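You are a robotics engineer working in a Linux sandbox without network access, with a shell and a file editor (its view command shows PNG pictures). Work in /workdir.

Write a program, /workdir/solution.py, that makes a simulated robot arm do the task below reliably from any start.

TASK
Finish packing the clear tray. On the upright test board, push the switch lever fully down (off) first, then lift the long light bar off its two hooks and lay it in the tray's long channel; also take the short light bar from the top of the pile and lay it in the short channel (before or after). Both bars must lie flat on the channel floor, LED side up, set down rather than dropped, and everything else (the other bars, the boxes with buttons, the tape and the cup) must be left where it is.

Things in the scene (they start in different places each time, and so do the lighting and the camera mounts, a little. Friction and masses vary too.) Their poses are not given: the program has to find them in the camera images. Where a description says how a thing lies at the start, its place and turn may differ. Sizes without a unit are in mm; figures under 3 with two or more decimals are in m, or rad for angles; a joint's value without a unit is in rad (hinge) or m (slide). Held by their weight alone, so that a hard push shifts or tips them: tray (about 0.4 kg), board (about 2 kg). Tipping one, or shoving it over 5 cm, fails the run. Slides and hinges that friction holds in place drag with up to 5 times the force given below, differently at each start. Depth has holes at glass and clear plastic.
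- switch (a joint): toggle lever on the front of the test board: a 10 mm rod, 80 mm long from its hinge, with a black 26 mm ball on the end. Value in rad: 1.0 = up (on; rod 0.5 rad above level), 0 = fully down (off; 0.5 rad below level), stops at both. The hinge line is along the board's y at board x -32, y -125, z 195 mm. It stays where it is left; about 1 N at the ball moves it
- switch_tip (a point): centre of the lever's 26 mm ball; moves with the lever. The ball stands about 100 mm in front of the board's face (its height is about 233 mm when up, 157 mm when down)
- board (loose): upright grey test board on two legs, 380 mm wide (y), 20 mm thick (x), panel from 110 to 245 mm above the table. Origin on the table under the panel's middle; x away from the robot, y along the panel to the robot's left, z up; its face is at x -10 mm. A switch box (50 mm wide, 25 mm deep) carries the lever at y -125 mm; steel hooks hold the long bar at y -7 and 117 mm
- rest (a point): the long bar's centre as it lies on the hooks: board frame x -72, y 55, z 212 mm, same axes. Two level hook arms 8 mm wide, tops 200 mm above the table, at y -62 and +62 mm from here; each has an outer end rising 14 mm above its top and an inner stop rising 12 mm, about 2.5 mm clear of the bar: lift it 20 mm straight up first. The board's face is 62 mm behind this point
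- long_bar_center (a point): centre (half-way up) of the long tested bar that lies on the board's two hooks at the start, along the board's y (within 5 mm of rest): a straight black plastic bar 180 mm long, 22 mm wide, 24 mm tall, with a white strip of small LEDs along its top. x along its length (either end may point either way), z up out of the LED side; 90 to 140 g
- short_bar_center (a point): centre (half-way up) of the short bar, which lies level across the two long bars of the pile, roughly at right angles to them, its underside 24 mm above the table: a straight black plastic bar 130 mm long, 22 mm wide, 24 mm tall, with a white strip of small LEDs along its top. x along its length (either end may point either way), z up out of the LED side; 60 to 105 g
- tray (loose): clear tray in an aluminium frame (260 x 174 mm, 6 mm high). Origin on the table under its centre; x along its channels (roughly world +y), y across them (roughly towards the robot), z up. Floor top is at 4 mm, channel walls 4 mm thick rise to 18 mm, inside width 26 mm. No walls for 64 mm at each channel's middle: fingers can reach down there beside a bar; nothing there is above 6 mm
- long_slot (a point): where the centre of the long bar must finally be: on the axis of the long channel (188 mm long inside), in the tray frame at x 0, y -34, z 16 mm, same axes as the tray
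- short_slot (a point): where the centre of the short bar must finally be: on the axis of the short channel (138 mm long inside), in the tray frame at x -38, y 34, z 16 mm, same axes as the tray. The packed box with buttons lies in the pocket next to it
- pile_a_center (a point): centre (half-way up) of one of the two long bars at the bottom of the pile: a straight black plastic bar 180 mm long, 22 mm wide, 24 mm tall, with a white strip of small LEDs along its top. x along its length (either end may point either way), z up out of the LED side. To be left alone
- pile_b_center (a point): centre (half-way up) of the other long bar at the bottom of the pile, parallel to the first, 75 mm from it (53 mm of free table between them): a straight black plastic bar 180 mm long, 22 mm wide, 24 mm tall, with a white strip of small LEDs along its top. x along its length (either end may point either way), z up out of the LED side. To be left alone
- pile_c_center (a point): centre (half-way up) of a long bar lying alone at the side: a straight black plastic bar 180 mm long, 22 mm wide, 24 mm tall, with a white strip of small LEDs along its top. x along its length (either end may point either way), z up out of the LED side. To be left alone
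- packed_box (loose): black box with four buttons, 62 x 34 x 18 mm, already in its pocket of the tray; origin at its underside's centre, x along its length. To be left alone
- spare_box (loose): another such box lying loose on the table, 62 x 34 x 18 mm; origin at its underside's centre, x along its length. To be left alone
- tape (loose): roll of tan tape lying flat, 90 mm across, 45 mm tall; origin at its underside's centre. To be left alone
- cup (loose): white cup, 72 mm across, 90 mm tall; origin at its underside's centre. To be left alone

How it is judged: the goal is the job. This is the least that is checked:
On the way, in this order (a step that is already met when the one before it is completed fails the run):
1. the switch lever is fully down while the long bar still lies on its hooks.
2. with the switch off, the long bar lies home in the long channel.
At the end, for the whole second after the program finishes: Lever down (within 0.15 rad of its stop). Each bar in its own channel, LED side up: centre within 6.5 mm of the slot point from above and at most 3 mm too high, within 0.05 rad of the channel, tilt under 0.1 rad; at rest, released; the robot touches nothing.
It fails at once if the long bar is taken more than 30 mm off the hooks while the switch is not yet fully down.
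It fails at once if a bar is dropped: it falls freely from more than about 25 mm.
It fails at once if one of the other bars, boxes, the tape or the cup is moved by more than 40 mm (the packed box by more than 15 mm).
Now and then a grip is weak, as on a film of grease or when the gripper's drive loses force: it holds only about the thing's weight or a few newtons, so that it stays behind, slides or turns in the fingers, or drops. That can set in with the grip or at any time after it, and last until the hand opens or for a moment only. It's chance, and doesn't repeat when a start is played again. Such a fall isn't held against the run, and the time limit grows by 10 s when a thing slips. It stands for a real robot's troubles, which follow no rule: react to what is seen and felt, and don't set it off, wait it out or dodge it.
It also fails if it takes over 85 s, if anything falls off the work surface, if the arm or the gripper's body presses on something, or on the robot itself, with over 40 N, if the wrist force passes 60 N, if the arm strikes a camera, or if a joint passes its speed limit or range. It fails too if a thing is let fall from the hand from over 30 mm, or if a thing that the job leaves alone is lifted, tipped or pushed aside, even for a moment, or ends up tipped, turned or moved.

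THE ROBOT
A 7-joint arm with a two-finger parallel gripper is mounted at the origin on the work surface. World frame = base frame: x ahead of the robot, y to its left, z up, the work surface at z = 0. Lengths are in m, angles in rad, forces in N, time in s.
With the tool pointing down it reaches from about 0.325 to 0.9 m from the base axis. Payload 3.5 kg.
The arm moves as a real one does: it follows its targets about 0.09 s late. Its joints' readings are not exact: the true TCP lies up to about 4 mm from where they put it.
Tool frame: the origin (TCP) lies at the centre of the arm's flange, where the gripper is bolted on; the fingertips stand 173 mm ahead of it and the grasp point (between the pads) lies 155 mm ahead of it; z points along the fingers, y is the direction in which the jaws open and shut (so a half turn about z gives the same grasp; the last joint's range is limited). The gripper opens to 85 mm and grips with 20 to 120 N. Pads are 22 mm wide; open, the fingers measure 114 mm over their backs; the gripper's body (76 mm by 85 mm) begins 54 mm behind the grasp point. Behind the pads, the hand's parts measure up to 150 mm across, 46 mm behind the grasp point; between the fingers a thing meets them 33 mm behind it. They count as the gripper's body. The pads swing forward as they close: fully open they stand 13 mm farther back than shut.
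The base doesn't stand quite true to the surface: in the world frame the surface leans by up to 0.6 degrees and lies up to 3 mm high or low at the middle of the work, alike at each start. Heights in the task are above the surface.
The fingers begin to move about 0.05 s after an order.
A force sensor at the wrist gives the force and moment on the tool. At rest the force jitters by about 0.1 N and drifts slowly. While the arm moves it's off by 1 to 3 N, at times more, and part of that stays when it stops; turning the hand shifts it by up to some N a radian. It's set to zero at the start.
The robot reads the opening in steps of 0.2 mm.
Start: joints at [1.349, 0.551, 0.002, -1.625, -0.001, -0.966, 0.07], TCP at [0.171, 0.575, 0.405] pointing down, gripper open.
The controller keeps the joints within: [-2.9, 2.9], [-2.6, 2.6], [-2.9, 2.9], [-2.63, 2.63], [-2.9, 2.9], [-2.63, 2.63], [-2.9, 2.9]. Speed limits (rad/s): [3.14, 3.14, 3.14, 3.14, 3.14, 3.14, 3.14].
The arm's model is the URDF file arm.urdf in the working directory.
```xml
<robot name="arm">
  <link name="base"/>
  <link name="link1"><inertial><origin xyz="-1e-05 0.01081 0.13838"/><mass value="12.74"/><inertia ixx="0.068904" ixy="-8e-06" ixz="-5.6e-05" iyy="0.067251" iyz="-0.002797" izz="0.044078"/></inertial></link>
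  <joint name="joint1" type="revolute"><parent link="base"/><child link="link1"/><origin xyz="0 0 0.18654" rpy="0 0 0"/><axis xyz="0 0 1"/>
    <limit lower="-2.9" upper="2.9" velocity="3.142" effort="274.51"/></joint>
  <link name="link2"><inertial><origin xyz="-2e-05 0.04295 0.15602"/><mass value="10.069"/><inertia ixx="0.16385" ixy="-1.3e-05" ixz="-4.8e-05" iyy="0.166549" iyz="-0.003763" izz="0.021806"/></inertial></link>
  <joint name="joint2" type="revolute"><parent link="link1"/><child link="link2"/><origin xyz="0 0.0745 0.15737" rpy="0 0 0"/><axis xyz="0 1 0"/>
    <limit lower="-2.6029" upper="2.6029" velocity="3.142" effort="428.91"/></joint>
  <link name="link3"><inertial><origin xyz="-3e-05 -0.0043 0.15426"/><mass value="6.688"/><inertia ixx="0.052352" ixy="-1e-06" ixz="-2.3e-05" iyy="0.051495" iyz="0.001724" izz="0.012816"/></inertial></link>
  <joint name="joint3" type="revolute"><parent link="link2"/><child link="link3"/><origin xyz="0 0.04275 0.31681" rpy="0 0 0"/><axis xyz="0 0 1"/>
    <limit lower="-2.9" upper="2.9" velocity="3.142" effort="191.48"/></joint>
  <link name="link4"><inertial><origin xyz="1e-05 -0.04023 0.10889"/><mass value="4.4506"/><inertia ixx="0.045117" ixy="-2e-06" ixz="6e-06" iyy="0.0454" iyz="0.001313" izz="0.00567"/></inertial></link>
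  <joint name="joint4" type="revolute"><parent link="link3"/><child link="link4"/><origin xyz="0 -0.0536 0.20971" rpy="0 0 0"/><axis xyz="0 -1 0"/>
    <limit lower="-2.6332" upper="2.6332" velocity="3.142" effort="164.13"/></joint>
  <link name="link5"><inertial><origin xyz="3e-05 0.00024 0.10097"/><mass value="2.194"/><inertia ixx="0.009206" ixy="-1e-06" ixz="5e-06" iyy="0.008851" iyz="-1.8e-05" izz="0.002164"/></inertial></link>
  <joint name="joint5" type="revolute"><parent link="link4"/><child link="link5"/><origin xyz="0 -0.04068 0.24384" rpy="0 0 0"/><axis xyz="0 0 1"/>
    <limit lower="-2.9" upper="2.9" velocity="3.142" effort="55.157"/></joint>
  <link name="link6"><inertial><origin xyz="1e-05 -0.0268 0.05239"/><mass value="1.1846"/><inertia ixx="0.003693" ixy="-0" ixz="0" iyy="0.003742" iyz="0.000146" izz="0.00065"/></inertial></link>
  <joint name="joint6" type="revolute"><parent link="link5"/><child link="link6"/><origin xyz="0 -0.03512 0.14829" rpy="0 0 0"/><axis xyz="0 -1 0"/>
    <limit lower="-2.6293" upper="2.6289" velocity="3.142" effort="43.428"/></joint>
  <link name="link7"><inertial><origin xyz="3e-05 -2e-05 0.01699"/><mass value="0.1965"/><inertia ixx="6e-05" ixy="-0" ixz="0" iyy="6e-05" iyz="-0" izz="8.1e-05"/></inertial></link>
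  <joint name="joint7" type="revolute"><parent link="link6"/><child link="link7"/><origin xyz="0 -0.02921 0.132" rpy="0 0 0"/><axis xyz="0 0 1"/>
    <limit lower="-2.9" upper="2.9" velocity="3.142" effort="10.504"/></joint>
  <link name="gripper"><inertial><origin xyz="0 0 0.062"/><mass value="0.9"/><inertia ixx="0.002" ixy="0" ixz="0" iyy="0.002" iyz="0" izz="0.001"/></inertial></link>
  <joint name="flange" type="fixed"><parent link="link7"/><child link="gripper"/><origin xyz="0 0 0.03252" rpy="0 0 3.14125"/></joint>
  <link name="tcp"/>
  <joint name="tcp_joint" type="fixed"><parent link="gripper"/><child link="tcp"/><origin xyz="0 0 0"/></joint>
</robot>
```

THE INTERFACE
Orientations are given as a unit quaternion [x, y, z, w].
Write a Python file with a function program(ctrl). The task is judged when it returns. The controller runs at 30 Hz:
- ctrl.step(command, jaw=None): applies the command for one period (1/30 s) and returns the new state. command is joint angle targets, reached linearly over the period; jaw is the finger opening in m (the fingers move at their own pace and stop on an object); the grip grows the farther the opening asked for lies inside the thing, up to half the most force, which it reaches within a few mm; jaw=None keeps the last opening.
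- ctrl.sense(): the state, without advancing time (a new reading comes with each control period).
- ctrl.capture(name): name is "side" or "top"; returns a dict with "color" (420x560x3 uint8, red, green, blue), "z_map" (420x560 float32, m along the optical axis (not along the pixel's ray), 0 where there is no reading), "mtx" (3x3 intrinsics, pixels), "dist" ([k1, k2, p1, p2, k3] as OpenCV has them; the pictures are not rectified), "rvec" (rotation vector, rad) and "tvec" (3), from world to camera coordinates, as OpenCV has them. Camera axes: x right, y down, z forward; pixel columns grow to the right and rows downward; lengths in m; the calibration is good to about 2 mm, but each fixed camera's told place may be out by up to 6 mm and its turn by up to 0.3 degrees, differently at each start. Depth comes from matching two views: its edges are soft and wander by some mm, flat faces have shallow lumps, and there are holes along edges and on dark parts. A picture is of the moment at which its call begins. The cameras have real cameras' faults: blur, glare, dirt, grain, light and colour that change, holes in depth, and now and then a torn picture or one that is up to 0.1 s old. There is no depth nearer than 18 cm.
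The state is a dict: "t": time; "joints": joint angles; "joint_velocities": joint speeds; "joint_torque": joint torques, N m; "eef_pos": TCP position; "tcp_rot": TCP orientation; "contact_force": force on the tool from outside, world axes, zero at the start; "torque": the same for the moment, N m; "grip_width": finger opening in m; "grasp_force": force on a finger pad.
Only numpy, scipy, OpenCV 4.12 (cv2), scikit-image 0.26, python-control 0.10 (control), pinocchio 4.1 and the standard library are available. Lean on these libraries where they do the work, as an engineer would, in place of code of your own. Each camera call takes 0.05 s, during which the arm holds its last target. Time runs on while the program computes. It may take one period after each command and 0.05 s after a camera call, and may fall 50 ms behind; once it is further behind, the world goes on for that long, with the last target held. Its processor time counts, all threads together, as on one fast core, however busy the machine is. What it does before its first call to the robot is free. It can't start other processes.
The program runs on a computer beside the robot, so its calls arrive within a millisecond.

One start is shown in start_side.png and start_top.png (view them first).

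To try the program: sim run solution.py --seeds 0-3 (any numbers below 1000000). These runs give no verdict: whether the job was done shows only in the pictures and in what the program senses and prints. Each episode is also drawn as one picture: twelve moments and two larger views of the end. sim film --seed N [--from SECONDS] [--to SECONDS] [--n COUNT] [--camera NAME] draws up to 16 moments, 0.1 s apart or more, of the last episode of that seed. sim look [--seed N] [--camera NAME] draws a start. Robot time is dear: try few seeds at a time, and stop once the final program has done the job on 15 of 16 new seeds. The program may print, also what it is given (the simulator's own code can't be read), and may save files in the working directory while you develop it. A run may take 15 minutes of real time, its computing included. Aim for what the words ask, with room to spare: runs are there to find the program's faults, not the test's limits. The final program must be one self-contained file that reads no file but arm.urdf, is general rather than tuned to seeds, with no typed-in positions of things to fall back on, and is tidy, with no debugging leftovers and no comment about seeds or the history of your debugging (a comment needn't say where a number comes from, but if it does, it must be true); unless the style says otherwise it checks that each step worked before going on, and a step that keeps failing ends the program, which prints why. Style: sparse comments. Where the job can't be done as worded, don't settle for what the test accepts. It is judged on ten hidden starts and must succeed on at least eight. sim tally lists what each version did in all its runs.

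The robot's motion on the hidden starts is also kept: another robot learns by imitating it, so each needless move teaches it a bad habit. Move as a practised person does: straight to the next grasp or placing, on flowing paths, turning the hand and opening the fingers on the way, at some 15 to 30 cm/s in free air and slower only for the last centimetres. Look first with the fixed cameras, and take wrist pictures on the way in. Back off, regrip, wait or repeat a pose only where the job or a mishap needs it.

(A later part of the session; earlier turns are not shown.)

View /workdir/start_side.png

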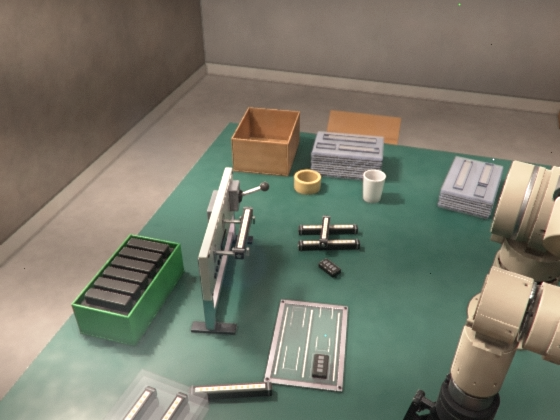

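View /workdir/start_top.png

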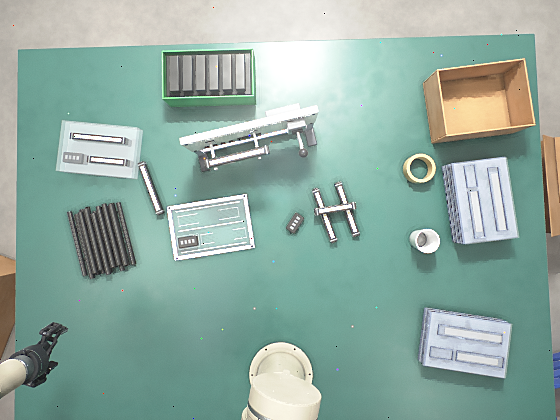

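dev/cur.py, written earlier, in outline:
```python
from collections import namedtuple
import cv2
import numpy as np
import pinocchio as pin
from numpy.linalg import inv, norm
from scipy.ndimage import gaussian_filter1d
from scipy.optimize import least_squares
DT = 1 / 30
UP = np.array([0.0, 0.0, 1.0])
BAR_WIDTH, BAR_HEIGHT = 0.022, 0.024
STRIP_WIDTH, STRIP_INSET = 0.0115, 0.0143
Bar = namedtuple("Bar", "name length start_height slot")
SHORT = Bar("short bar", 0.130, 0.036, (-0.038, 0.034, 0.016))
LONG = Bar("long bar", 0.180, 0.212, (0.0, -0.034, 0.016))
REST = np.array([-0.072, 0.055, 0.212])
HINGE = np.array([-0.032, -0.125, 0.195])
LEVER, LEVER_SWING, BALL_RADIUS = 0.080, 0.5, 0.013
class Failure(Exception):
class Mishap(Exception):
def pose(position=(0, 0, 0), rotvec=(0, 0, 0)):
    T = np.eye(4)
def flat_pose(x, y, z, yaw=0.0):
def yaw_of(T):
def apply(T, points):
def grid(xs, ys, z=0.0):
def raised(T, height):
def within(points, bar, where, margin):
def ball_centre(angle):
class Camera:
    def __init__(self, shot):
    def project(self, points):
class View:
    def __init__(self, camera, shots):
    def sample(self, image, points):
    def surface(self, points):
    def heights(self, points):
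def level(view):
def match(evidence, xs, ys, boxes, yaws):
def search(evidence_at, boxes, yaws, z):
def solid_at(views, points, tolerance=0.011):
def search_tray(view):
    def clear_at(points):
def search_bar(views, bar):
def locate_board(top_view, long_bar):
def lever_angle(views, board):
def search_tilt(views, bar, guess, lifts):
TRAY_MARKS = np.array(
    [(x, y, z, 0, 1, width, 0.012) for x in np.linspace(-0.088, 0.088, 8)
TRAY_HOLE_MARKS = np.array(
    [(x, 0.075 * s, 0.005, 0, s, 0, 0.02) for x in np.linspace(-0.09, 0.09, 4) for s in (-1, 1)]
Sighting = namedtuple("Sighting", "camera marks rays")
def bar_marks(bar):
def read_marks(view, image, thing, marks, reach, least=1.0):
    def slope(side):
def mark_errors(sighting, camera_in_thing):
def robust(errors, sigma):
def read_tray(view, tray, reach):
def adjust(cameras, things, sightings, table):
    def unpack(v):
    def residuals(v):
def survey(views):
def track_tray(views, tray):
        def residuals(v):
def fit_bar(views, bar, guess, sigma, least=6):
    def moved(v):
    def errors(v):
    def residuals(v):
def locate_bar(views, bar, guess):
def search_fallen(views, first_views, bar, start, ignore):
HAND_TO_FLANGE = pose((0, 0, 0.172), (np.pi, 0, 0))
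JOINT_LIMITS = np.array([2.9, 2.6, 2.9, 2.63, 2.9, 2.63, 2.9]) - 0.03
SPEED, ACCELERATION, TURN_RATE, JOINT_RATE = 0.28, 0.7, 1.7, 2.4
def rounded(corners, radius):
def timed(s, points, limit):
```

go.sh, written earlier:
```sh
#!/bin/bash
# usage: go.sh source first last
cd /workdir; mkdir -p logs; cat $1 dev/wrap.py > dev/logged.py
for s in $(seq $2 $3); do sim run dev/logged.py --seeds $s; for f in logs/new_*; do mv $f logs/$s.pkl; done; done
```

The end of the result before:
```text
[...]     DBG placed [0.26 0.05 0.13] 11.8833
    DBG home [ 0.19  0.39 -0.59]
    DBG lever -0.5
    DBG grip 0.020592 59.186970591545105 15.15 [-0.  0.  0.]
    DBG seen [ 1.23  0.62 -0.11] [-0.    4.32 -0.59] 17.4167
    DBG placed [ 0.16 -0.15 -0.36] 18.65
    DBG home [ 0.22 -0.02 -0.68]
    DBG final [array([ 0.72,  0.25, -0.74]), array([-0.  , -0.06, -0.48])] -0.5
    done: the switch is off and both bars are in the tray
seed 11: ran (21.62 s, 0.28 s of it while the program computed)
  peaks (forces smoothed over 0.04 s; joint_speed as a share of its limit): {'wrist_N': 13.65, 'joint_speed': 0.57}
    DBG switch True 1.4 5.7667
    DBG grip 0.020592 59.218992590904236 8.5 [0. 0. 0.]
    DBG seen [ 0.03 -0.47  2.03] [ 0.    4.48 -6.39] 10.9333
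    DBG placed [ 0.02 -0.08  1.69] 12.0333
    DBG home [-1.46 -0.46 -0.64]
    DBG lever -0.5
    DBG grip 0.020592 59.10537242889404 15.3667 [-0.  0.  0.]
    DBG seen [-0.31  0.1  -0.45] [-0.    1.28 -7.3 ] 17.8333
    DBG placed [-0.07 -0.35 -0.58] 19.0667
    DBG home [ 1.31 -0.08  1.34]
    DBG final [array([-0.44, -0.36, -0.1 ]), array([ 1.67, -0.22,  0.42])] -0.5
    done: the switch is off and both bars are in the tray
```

```bash
cd /workdir; dev/go.sh dev/cur.py 20 27 > logs/a.txt;  grep -v -e drawn -e printed -e '1 run' -e 'DBG home' -e 'DBG lever -0.5' -e placed logs/a.txt | cut -c1-170 | sed 's/(forces.*limit)//'
```

```text
seed 20: ran (21.9 s, 0.3 s of it while the program computed)
  peaks : {'wrist_N': 10.78, 'joint_speed': 0.46}
    DBG switch True 2.6 5.8833
    DBG grip 0.020592 59.1350519657135 8.65 [-0. -0.  0.]
    DBG seen [-0.23 -3.68 -1.07] [0.   4.16 0.05] 11.3167
    DBG grip 0.020592 58.99699866771698 15.75 [ 0.  1. -0.]
    DBG seen [-9.8  -0.32 -0.48] [-0.    2.07  4.61] 18.1167
    DBG final [array([ 0.64,  0.04, -0.3 ]), array([ 0.29, -0.86, -0.3 ])] -0.5
    done: the switch is off and both bars are in the tray
seed 21: ran (21.57 s, 0.34 s of it while the program computed)
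  peaks : {'wrist_N': 14.22, 'joint_speed': 0.66}
    DBG switch True 0.9 5.6583
    DBG grip 0.020592 59.10744488239288 8.4583 [0. 0. 0.]
    DBG seen [-5.23 -1.4   1.38] [ 0.    4.61 -4.37] 11.2917
    DBG grip 0.020592 59.28325295448303 15.5917 [-0.  0.  0.]
    DBG seen [-0.02  0.27 -0.2 ] [-0.    9.79 -4.81] 17.825
    DBG final [array([ 0.38, -0.16,  0.54]), array([ 1.08, -0.43, -0.13])] -0.5
    done: the switch is off and both bars are in the tray
seed 22: ran (32.63 s, 0.5 s of it while the program computed)
  peaks : {'wrist_N': 11.0, 'joint_speed': 0.47}
    DBG switch True 3.0 6.025
    DBG grip 0.020592 59.3194055557251 8.7917 [-0. -0.  0.]
    short bar: it slipped out of the fingers 9.225
    DBG grip 0.020592 59.047404527664185 18.875 [-0. -0.  0.]
    DBG seen [-2.24  1.12 -0.82] [ 0.   10.86 -6.42] 21.7083
    DBG grip 0.020592 59.19808566570282 26.375 [ 0.   1.5 -0. ]
    DBG seen [-1.4  -1.81 -2.06] [0.   7.56 6.26] 28.9417
    DBG final [array([ 0.01,  0.13, -0.55]), array([ 0.21, -0.26, -0.35])] -0.5
    done: the switch is off and both bars are in the tray
seed 23: ran (23.82 s, 0.29 s of it while the program computed)
  peaks : {'wrist_N': 14.24, 'joint_speed': 0.54}
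    DBG switch True 0.8 5.875
    DBG grip 0.020592 59.105796217918396 8.5083 [0. 0. 0.]
    short bar: it slipped out of the fingers 8.9417
    DBG grip 0.020384 59.07261371612549 11.075 [0. 0. 0.]
    DBG seen [-1.22  1.79 -1.07] [-0.    2.04 -5.78] 13.3083
    DBG grip 0.020592 59.01197612285614 17.775 [-0.  0.  0.]
    DBG seen [-0.18  0.26 -5.07] [-0.05 53.53 -2.17] 20.175
    DBG final [array([ 0.98, -0.25,  0.33]), array([ 0.67, -0.06,  0.11])] -0.5
    done: the switch is off and both bars are in the tray
seed 24: ran (21.57 s, 0.23 s of it while the program computed)
  peaks : {'wrist_N': 12.89, 'joint_speed': 0.57}
    DBG switch True 0.3 5.8333
    DBG grip 0.020592 59.219276905059814 8.5 [0. 0. 0.]
    DBG seen [ 0.03 -0.46  0.98] [0.   5.53 2.44] 10.9333
    DBG grip 0.020592 59.264840483665466 15.4 [-0.  0.  0.]
    DBG seen [ 0.3   0.77 -0.32] [-0.   -4.55  0.97] 17.8667
    DBG final [array([1.22, 0.07, 0.77]), array([ 0.3 , -0.58, -0.22])] -0.5
    done: the switch is off and both bars are in the tray
seed 25: ran (24.05 s, 0.28 s of it while the program computed)
  peaks : {'wrist_N': 10.52, 'joint_speed': 0.56}
    DBG switch True 0.8 5.8917
    DBG grip 0.020592 59.20465350151062 8.5917 [-0. -0.  0.]
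    short bar: it slipped out of the fingers 9.025
    DBG grip 0.020592 59.12731647491455 11.1917 [ 0. -0.  0.]
    DBG seen [0.52 1.08 0.02] [ -0.   -19.43  -3.56] 13.3917
    DBG grip 0.020592 58.737874031066895 17.7917 [ 0.   0.5 -0. ]
    DBG seen [ 0.42 -0.32  0.39] [-0.   -6.42  7.95] 20.2917
    DBG final [array([-0.97, -0.22, -0.4 ]), array([-0.13, -0.68, -0.19])] -0.5
    done: the switch is off and both bars are in the tray
seed 26: ran (21.65 s, 0.28 s of it while the program computed)
  peaks : {'wrist_N': 10.64, 'joint_speed': 0.62}
    DBG switch True 0.3 5.725
    DBG grip 0.020592 59.13569748401642 8.4917 [0. 0. 0.]
    DBG seen [-0.35  0.3   0.64] [-0.   14.26 -3.3 ] 11.0917
    DBG grip 0.020592 58.734952211380005 15.5917 [-0.  -0.5 -0. ]
    DBG seen [ 0.4   0.04 -0.19] [ 0.   14.26  0.43] 17.9583
    DBG final [array([ 0.86,  0.33, -0.54]), array([ 0.82, -0.12, -0.56])] -0.5
    done: the switch is off and both bars are in the tray
seed 27: ran (20.74 s, 0.24 s of it while the program computed)
  peaks : {'wrist_N': 10.66, 'joint_speed': 0.45}
    DBG switch True 1.1 5.575
    DBG grip 0.020592 59.192079305648804 8.275 [-0. -0.  0.]
    DBG seen [-0.93 -1.6  -0.  ] [ 0.   13.44 -0.39] 10.6417
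    DBG grip 0.020592 59.058632254600525 14.9417 [ 0. -0.  0.]
    DBG seen [ 0.37  0.88 -0.02] [ 0.   -5.33  3.49] 17.075
    DBG final [array([ 0.56,  0.34, -0.08]), array([-0.24, -0.5 , -0.6 ])] -0.5
    done: the switch is off and both bars are in the tray
```

```bash
cd /workdir; python dev/pl.py 22 8.6 9.6; python dev/pl.py 25 8.55 9.2; python dev/pl.py 20 15.7 18.2 | awk 'NR%3==0'; sim film --seed 22 --from 8.5 --to 19.5 --n 12; python dev/pl.py 22
```

View /workdir/pics/p.png

```text
8.62 [ 467.3 -249.9  202.6] [2.2 4.4 2.9] [25.4 -1.4 14.3] jaw 19.0 21.2 35.9
8.66 [ 467.3 -249.9  202.7] [2.5 4.2 0.7] [15.  -3.2 14.9] jaw 17.8 20.6 58.5
8.69 [ 467.4 -249.9  202.7] [2.7 3.9 3.7] [ 18.6 -17.6  15.6] jaw 14.8 20.6 59.5
8.72 [ 467.4 -249.9  202.7] [2.9 3.8 2.7] [ 17.  -19.3  15.3] jaw 11.8 20.6 59.3
8.76 [ 467.4 -249.9  202.7] [2.9 3.3 2.4] [ 11.1 -15.5  13.6] jaw 10.0 20.6 59.3
8.79 [ 467.4 -249.9  202.7] [2.5 3.5 2.8] [ 10.9 -14.1  14.7] jaw 10.0 20.6 59.3
8.82 [ 467.4 -249.9  202.7] [3.1 3.4 2.2] [ 11.3 -17.6  14.7] jaw 10.0 20.6 59.3
8.86 [ 467.4 -249.9  202.7] [2.6 3.5 2.4] [ 10.7 -14.3  15. ] jaw 10.0 20.6 59.3
8.89 [ 467.3 -249.9  202.7] [ 2.5  2.9 -0.5] [ 7.  -6.8 14.3] jaw 10.0 21.4 23.4
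8.93 [ 467.  -249.8  202.7] [ 2.8  3.4 -1.3] [ 7.3 -5.4 14.1] jaw 10.0 21.8 8.5
8.96 [ 466.8 -249.7  203.3] [ 3.5  3.2 -1.6] [ 8.2 -9.5 15.4] jaw 10.0 21.8 4.1
8.99 [ 466.6 -249.6  204.7] [ 3.7  2.9 -1.8] [  6.7 -10.8  15. ] jaw 10.0 21.8 3.3
9.03 [ 466.3 -249.5  206.9] [ 3.2  3.9 -1.3] [  7.4 -11.5  14.5] jaw 10.0 21.8 3.1
9.06 [ 466.  -249.3  209.9] [ 1.7  3.5 -1.4] [ 9.3 -9.7 14.7] jaw 10.0 21.8 2.7
9.09 [ 465.9 -249.3  213.9] [ 3.   3.1 -0.8] [ 9.9 -7.5 15. ] jaw 10.0 21.8 2.3
9.12 [ 466.  -249.4  218.7] [2.3 3.1 0.1] [ 6.6  1.5 15.1] jaw 10.0 21.8 1.3
9.16 [ 466.3 -249.6  224. ] [2.3 4.7 0.3] [ 7.7 -2.6 14.8] jaw 10.0 19.3 0.0
9.19 [ 466.8 -249.8  229.3] [2.8 5.5 1.2] [ 6.4 -6.6 14.3] jaw 10.0 13.9 0.0
9.22 [ 467.2 -249.9  234.2] [3.4 3.5 1.8] [ 7.1 -2.2 15.1] jaw 10.0 10.4 0.0
9.26 [ 467.8 -249.8  237.6] [3.1 4.4 3.1] [ 8.3 -3.2 14.4] jaw 16.0 10.0 0.0
9.29 [ 468.7 -250.   238.1] [3.8 3.3 3.3] [  4.1 -14.3  15.6] jaw 22.0 11.4 0.0
9.32 [ 468.8 -250.   235.3] [5.1 3.2 1.1] [  4.9 -21.6  14.9] jaw 28.0 16.0 0.0
9.36 [ 467.3 -249.9  231.9] [ 2.4  2.8 -1.7] [ 8.7 -0.7 14.5] jaw 34.0 20.8 0.0
9.39 [ 466.3 -249.8  229.9] [ 1.3  3.2 -0.7] [ 8.4  5.5 14.7] jaw 40.0 25.8 0.0
9.43 [ 466.3 -249.7  229.2] [2.4 2.8 0.4] [ 4.5 -4.4 14.3] jaw 40.0 30.8 0.0
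9.46 [ 466.6 -249.5  228.7] [3.4 3.  0.2] [  7.2 -10.3  14.7] jaw 40.0 35.8 0.0
9.49 [ 466.5 -249.3  228.4] [ 3.5  4.1 -0.1] [10.  -7.6 15.1] jaw 40.0 39.5 0.0
9.53 [ 466.3 -249.5  228.3] [ 2.4  3.6 -0.1] [ 9.2 -3.4 15.3] jaw 40.0 39.9 0.0
9.56 [ 466.3 -249.8  228.6] [2.3 3.  0.2] [ 5.1 -5.6 15.4] jaw 40.0 39.9 0.0
9.59 [ 466.5 -249.8  228.7] [2.6 2.7 0.4] [ 4.9 -6.7 15.7] jaw 40.0 39.9 0.0

8.56 [ 456.5 -140.1  204.1] [1.4 1.7 3.2] [10.3 -9.7 -0.5] jaw 10.0 20.6 59.2
8.59 [ 456.5 -140.1  204.1] [1.5 2.  3.4] [14.3 -8.3 -0.7] jaw 10.0 20.6 59.2
8.62 [ 456.5 -140.1  204.1] [1.2 2.  3.1] [ 12.5 -10.   -0.5] jaw 10.0 20.6 59.2
8.66 [ 456.5 -140.1  204.1] [1.7 1.7 3. ] [  8.2 -10.6  -0.8] jaw 10.0 20.6 59.2
8.69 [ 456.4 -140.   204.1] [ 1.1  1.1 -0. ] [-2.3  2.1 -1.6] jaw 10.0 21.4 23.1
8.72 [ 456.  -140.   204.2] [ 0.7  1.6 -0.9] [-2.5  3.6 -0.9] jaw 10.0 21.8 8.9
8.76 [ 455.8 -140.   204.8] [ 0.5  1.2 -0.7] [-3.3  0.2 -1.2] jaw 10.0 21.8 4.8
8.79 [ 455.6 -140.   206.2] [ 0.7  0.5 -1. ] [-4.2 -1.2 -1.7] jaw 10.0 21.8 4.6
8.82 [ 455.3 -139.9  208.4] [ 0.9  1.  -1.5] [-3.  -1.3 -1.5] jaw 10.0 21.8 4.2
8.86 [ 454.9 -139.8  211.4] [ 2.   0.9 -1.3] [-1.7  1.5 -1.4] jaw 10.0 21.8 3.8
8.89 [ 454.8 -139.8  215.4] [ 1.6  0.7 -1.9] [-0.9  4.1 -0.8] jaw 10.0 21.8 3.0
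8.93 [ 454.9 -139.9  220.2] [ 1.6  1.5 -0.2] [-1.8  9.1 -1.3] jaw 10.0 21.8 1.3
8.96 [ 455.3 -140.   225.5] [2.5 0.7 0.4] [-2.7  4.8 -0.8] jaw 10.0 18.1 0.0
8.99 [ 455.8 -140.2  230.8] [ 1.9  2.  -0.3] [-2.9  1.2 -0.7] jaw 10.0 12.7 0.0
9.03 [ 456.3 -140.2  235.5] [0.7 1.2 0.7] [-3.3  7.3 -1.6] jaw 10.0 10.2 0.0
9.06 [ 457.  -140.1  238.9] [1.7 0.9 2.8] [-2.6  2.1 -1.6] jaw 16.0 10.0 0.0
9.09 [ 458.  -140.   239.1] [2.8 0.3 2.5] [-3.3 -7.6 -1.3] jaw 22.0 11.4 0.0
9.12 [ 458.  -140.   236.4] [3.1 0.3 0.2] [ -0.4 -10.7  -1.3] jaw 28.0 16.0 0.0
9.16 [ 456.6 -140.3  233.2] [ 0.1  0.7 -1.9] [-2.6  5.8 -1.9] jaw 34.0 20.8 0.0
9.19 [ 455.5 -140.4  231.5] [-0.4  0.5 -0.8] [-4.4 13.  -1.1] jaw 40.0 25.8 0.0

15.78 [666.2  88.9 380.7] [  6.4 -11.8  -0.8] [ -6.9 -27.7  31.5] jaw 10.0 20.6 59.0
15.88 [666.2  88.9 380.9] [  7.2 -11.4  -1.8] [ -4.7 -45.4  36.6] jaw 10.0 20.6 58.9
15.98 [666.4  88.9 384.3] [ 10.1 -11.3  -3. ] [ -1.5 -78.9  42.9] jaw 10.0 20.6 59.0
16.08 [666.1  88.8 396.5] [  5.7 -10.   -2.8] [-10.9 -18.4  18.3] jaw 10.0 20.6 58.9
16.18 [665.4  88.5 411.8] [  6.5 -10.7  -2.2] [ -9.8 -15.4  22.4] jaw 10.0 20.6 59.1
16.28 [659.6  87.4 421.9] [  6.8 -11.7  -0.2] [ -9.2 -18.1  22.8] jaw 10.0 20.6 59.1
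16.38 [644.9  85.4 427.7] [  6.3 -12.5  -0.7] [-12.5 -11.1  22.8] jaw 10.0 20.6 59.1
16.48 [623.7  83.4 431.5] [  4.7 -13.   -0.9] [-12.3  -2.1  23. ] jaw 10.0 20.6 59.1
16.58 [603.8  82.2 432.6] [  5.1 -14.7  -1.2] [-17.7   0.8  22.8] jaw 10.0 20.6 59.1
16.68 [589.   85.8 429.1] [  4.4 -11.5  -1.1] [-16.6  -0.9  22.5] jaw 10.0 20.6 59.1
16.78 [577.7  94.2 421.1] [  4.5 -12.2  -0.9] [-18.9  -0.8  22.3] jaw 10.0 20.6 59.1
16.88 [569.4 108.6 409.1] [  5.5 -13.   -2. ] [-19.3   0.8  21.9] jaw 10.0 20.6 59.1
16.98 [565.  128.9 392.8] [  6.2 -14.3  -0.9] [-13.6  -0.7  21.8] jaw 10.0 20.6 59.1
17.08 [564.  150.8 374.2] [  3.5 -11.1  -1.1] [-12.6  -4.1  21.6] jaw 10.0 20.6 59.1
17.18 [563.5 172.7 355.7] [  4.5 -12.8  -1.1] [-11.3  -6.2  22.2] jaw 10.0 20.6 59.1
17.28 [562.4 194.  337.1] [  3.9 -13.2  -0.1] [-11.3  -3.   21.5] jaw 10.0 20.6 59.1
17.38 [562.  214.2 317.6] [  5.4 -12.7  -0.6] [-8.7 -4.5 21.9] jaw 10.0 20.6 59.1
17.48 [561.5 231.4 295.5] [  5.9 -11.9  -0.3] [-4.8 -4.2 21.2] jaw 10.0 20.6 59.1
17.58 [561.  241.9 273.1] [  5.1 -13.1  -1.4] [-4.9 -0.6 20.8] jaw 10.0 20.6 59.1
17.68 [561.4 244.7 253.5] [  5.6 -11.2  -0.3] [-8.9 -3.4 20.9] jaw 10.0 20.6 59.1
17.78 [561.3 244.2 234.9] [  3.8 -12.7  -1.1] [-16.1  -4.9  21.6] jaw 10.0 20.6 59.1
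17.88 [560.9 244.4 221.5] [  5.1 -12.2  -3.3] [-10.2  -3.4  20.8] jaw 10.0 20.6 59.1
17.98 [561.  244.1 215.8] [  4.6 -12.6  -1.6] [-15.4  -4.   21.4] jaw 10.0 20.6 59.1
18.08 [561.4 244.6 216.1] [  4.3 -12.9  -0.7] [-10.3  -5.5  21.4] jaw 10.0 20.6 59.1
picture: /workdir/pics/part_0_22.png
```

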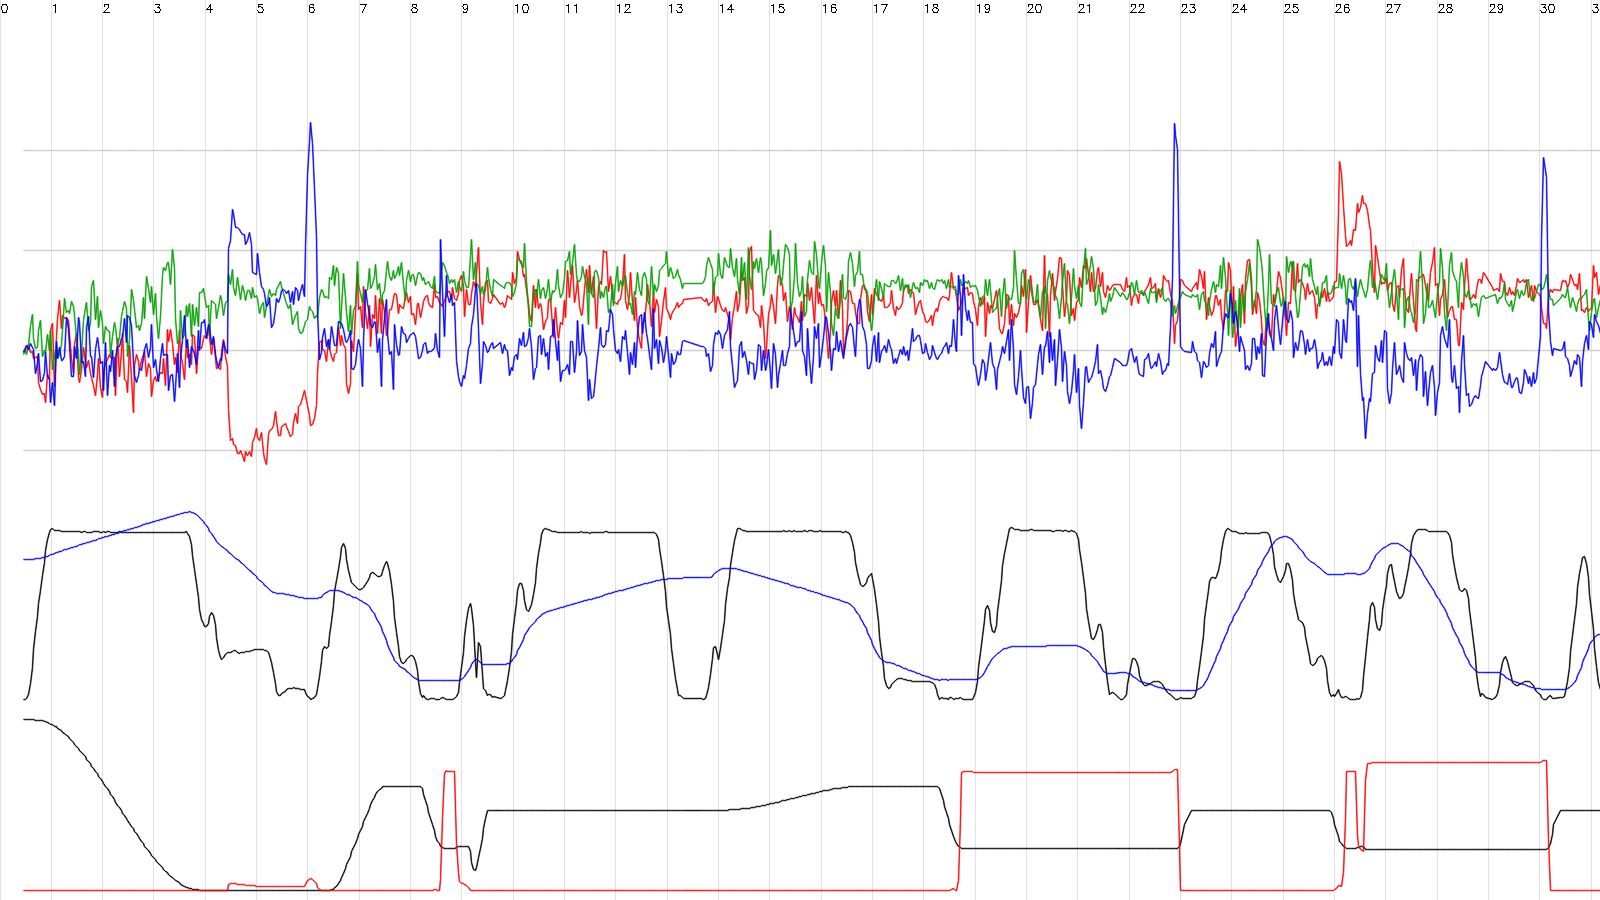

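```bash
cd /workdir; cat > dev/dips.py <<'E'
import pickle,sys,numpy as np
for s in sys.argv[1:]:
    steps,_=pickle.load(open(f'logs/{s}.pkl','rb'));o=[];on=False
    for k,(q,j,st) in enumerate(steps):
        w=j==0.01 and steps[k-2][1]==0.01 and st['grasp_force']<45
        if w and not on:o.append([round(st['t'],2),[]])
        if w:o[-1][1].append(round(st['grasp_force']))
        on=w
    print(s,[(t,len(f),f[:14]) for t,f in o])
E
python dev/dips.py 8 9 10 11 20 21 22 23 24 25 26 27; python dev/pl.py 22 25.9 26.8
cat > dev/rs.py <<'E'
import sys,pickle;sys.path.insert(0,'dev')
import cur;from cur import *
np.set_printoptions(precision=2,suppress=True,linewidth=200)
rows=[]
for sd in sys.argv[1:]:
    _,shots=pickle.load(open(f'logs/{sd}.pkl','rb'))
    V=[View(Camera(shots[i][2]),[shots[i][2],shots[i+2][2]]) for i in(0,1)]
    table,th=survey(V);r=[]
    print(sd,[round(yaw_of(t),2) for t in th.values()])
    for bar in(SHORT,LONG):
        print(bar.name,(inv(th[bar])@search_bar(V,bar))[:3,3]*1e3)
        for v in V:
            s=read_marks(v,v.grey,th[bar],bar_marks(bar),.003);e=mark_errors(s,inv(th[bar])@v.camera.pose);print('  ',len(e),e[s.marks[:,5]==0]*1e3)
            p=v.sample(v.grey,apply(th[bar],grid(np.arange(-.11,.11,.0005),np.arange(-.025,.025,.0005),.012)));p=cv2.cvtColor(p.clip(0,255).astype(np.uint8),cv2.COLOR_GRAY2BGR)
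            for k in(-1,1):cv2.circle(p,(int(220+k*(bar.length/2-STRIP_INSET)*2000),50),2,(0,0,255),-1)
            r.append(p)
    rows.append(np.hstack(r))
cv2.imwrite('pics/z.png',np.vstack(rows))
E
python dev/rs.py 20 21 22
```

View /workdir/pics/z.png

```text
8 []
9 []
10 []
11 []
20 []
21 []
22 [(8.89, 11, [23, 9, 4, 3, 3, 3, 2, 1, 0, 0, 0]), (26.44, 5, [27, 22, 20, 20, 19])]
23 [(8.61, 11, [29, 9, 5, 5, 4, 4, 3, 1, 0, 0, 0]), (18.11, 3, [13, 8, 6])]
24 []
25 [(8.69, 11, [23, 9, 5, 5, 4, 4, 3, 1, 0, 0, 0])]
26 []
27 []
25.91 [661.3  28.3 378.8] [ 2.4  2.8 -0.3] [ 6.4 -6.3 15.4] jaw 37.0 39.9 0.0
25.94 [661.4  28.3 378.7] [ 2.5  2.9 -0.8] [ 6.3 -6.6 15. ] jaw 34.0 38.7 0.0
25.98 [661.6  28.3 379. ] [2.7 3.2 0.2] [ 7.2 -8.3 15.5] jaw 31.0 35.8 0.0
26.01 [661.7  28.3 379.3] [ 3.4  3.1 -0.2] [  6.4 -16.4  15.2] jaw 28.0 32.9 0.1
26.04 [661.8  28.3 379.3] [3.4 3.1 1.5] [  8.7 -32.8  16.7] jaw 25.0 29.7 0.8
26.07 [662.4  28.3 379.4] [6.8 3.1 1.4] [  10.  -100.1   19.4] jaw 23.8 26.8 2.3
26.11 [662.9  28.4 379.7] [ 9.4  3.8 -0.1] [  11.  -109.9   18.9] jaw 22.6 24.3 2.1
26.14 [663.   28.4 379.8] [ 8.8  3.1 -0.4] [  4.8 -98.1  18.1] jaw 21.4 23.1 1.8
26.18 [663.   28.4 379.9] [7.2 3.7 1.5] [ 15.5 -84.8  27.7] jaw 20.2 21.8 8.6
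26.21 [663.1  28.4 380. ] [5.7 3.1 0.5] [  9.1 -70.5  41.5] jaw 19.0 21.2 35.2
26.24 [663.3  28.5 380.1] [5.2 2.3 0.4] [ -4.5 -59.3  34.1] jaw 17.8 20.6 59.1
26.27 [663.4  28.5 380.1] [5.3 3.5 2.6] [ 13.5 -54.6  33.6] jaw 14.8 20.6 59.2
26.31 [663.5  28.5 380.1] [5.5 3.6 2.4] [ 15.6 -53.5  34.8] jaw 11.8 20.6 59.2
26.34 [663.5  28.5 380.1] [5.2 3.2 2.5] [  5.3 -55.4  34.9] jaw 10.0 20.6 59.2
26.38 [663.6  28.5 380.1] [6. 3. 2.] [  3.3 -72.7  41.7] jaw 10.0 20.6 59.2
26.41 [663.6  28.5 380.1] [6.  3.5 3.6] [ 13.3 -64.8  42.5] jaw 10.0 20.6 59.4
26.44 [663.6  28.5 380. ] [ 7.3  2.7 -0.8] [  6.4 -94.2  40.3] jaw 10.0 21.4 27.4
26.48 [663.6  28.5 379.9] [6.9 3.  1.7] [  6.4 -88.7  39.5] jaw 10.0 21.4 22.0
26.51 [663.6  28.5 380. ] [ 7.1  3.5 -1.2] [ 13.5 -97.6  42.6] jaw 10.0 21.6 20.3
26.54 [663.5  28.6 380.2] [ 7.7  3.1 -2.5] [   9.1 -112.    42.3] jaw 10.0 21.6 19.8
26.57 [663.4  28.7 381. ] [ 7.3  3.  -2.4] [  12.2 -100.6   42.1] jaw 10.0 21.6 19.3
26.61 [663.1  28.8 382.7] [ 7.3  2.6 -4.4] [  10.5 -107.2   55. ] jaw 10.0 20.4 55.0
26.64 [662.8  28.8 385.6] [ 7.   3.  -3.2] [ 18.3 -71.6  35. ] jaw 10.0 20.4 63.4
26.68 [662.7  28.7 389.6] [ 6.2  4.1 -2.4] [ 16.  -69.   34.4] jaw 10.0 20.4 63.5
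26.71 [662.7  28.7 394.6] [ 6.   4.5 -2.6] [ 14.1 -50.2  27.9] jaw 10.0 20.4 63.5
26.74 [662.5  28.6 400. ] [ 4.1  3.1 -1.2] [ 6.6 -0.7 14.4] jaw 10.0 20.4 63.6
26.77 [662.3  28.5 405.4] [ 2.9  3.4 -1.1] [ 5.5 -3.3 14.8] jaw 10.0 20.4 63.6

20 [np.float64(1.5), np.float64(1.95), np.float64(1.67)]
short bar [ 1.79 -1.3   0.  ]
   17 [-0.48  0.29 -0.07 -0.15]
   17 [-0.04 -0.13  1.76 -1.15]
long bar [-1.91  2.46  0.  ]
   20 [-0.39 -0.09]
   20 [0.33 0.13]
21 [np.float64(1.64), np.float64(1.22), np.float64(1.45)]
short bar [-2.84  2.39  0.  ]
   13 []
   13 []
long bar [4.73 3.48 0.  ]
   23 [ 0.23  0.25 -0.57 -0.86]
   22 [-1.48  0.02  0.68]
22 [np.float64(1.38), np.float64(1.83), np.float64(1.64)]
short bar [3.01 0.91 0.  ]
   17 [-0.03 -0.23  0.39 -0.41]
   17 [0.12 0.3  0.08 0.07]
long bar [5.2  2.49 0.  ]
   23 [-0.27 -0.34 -0.17 -0.02]
   23 [ 1.07 -0.31 -0.24 -0.13]
```

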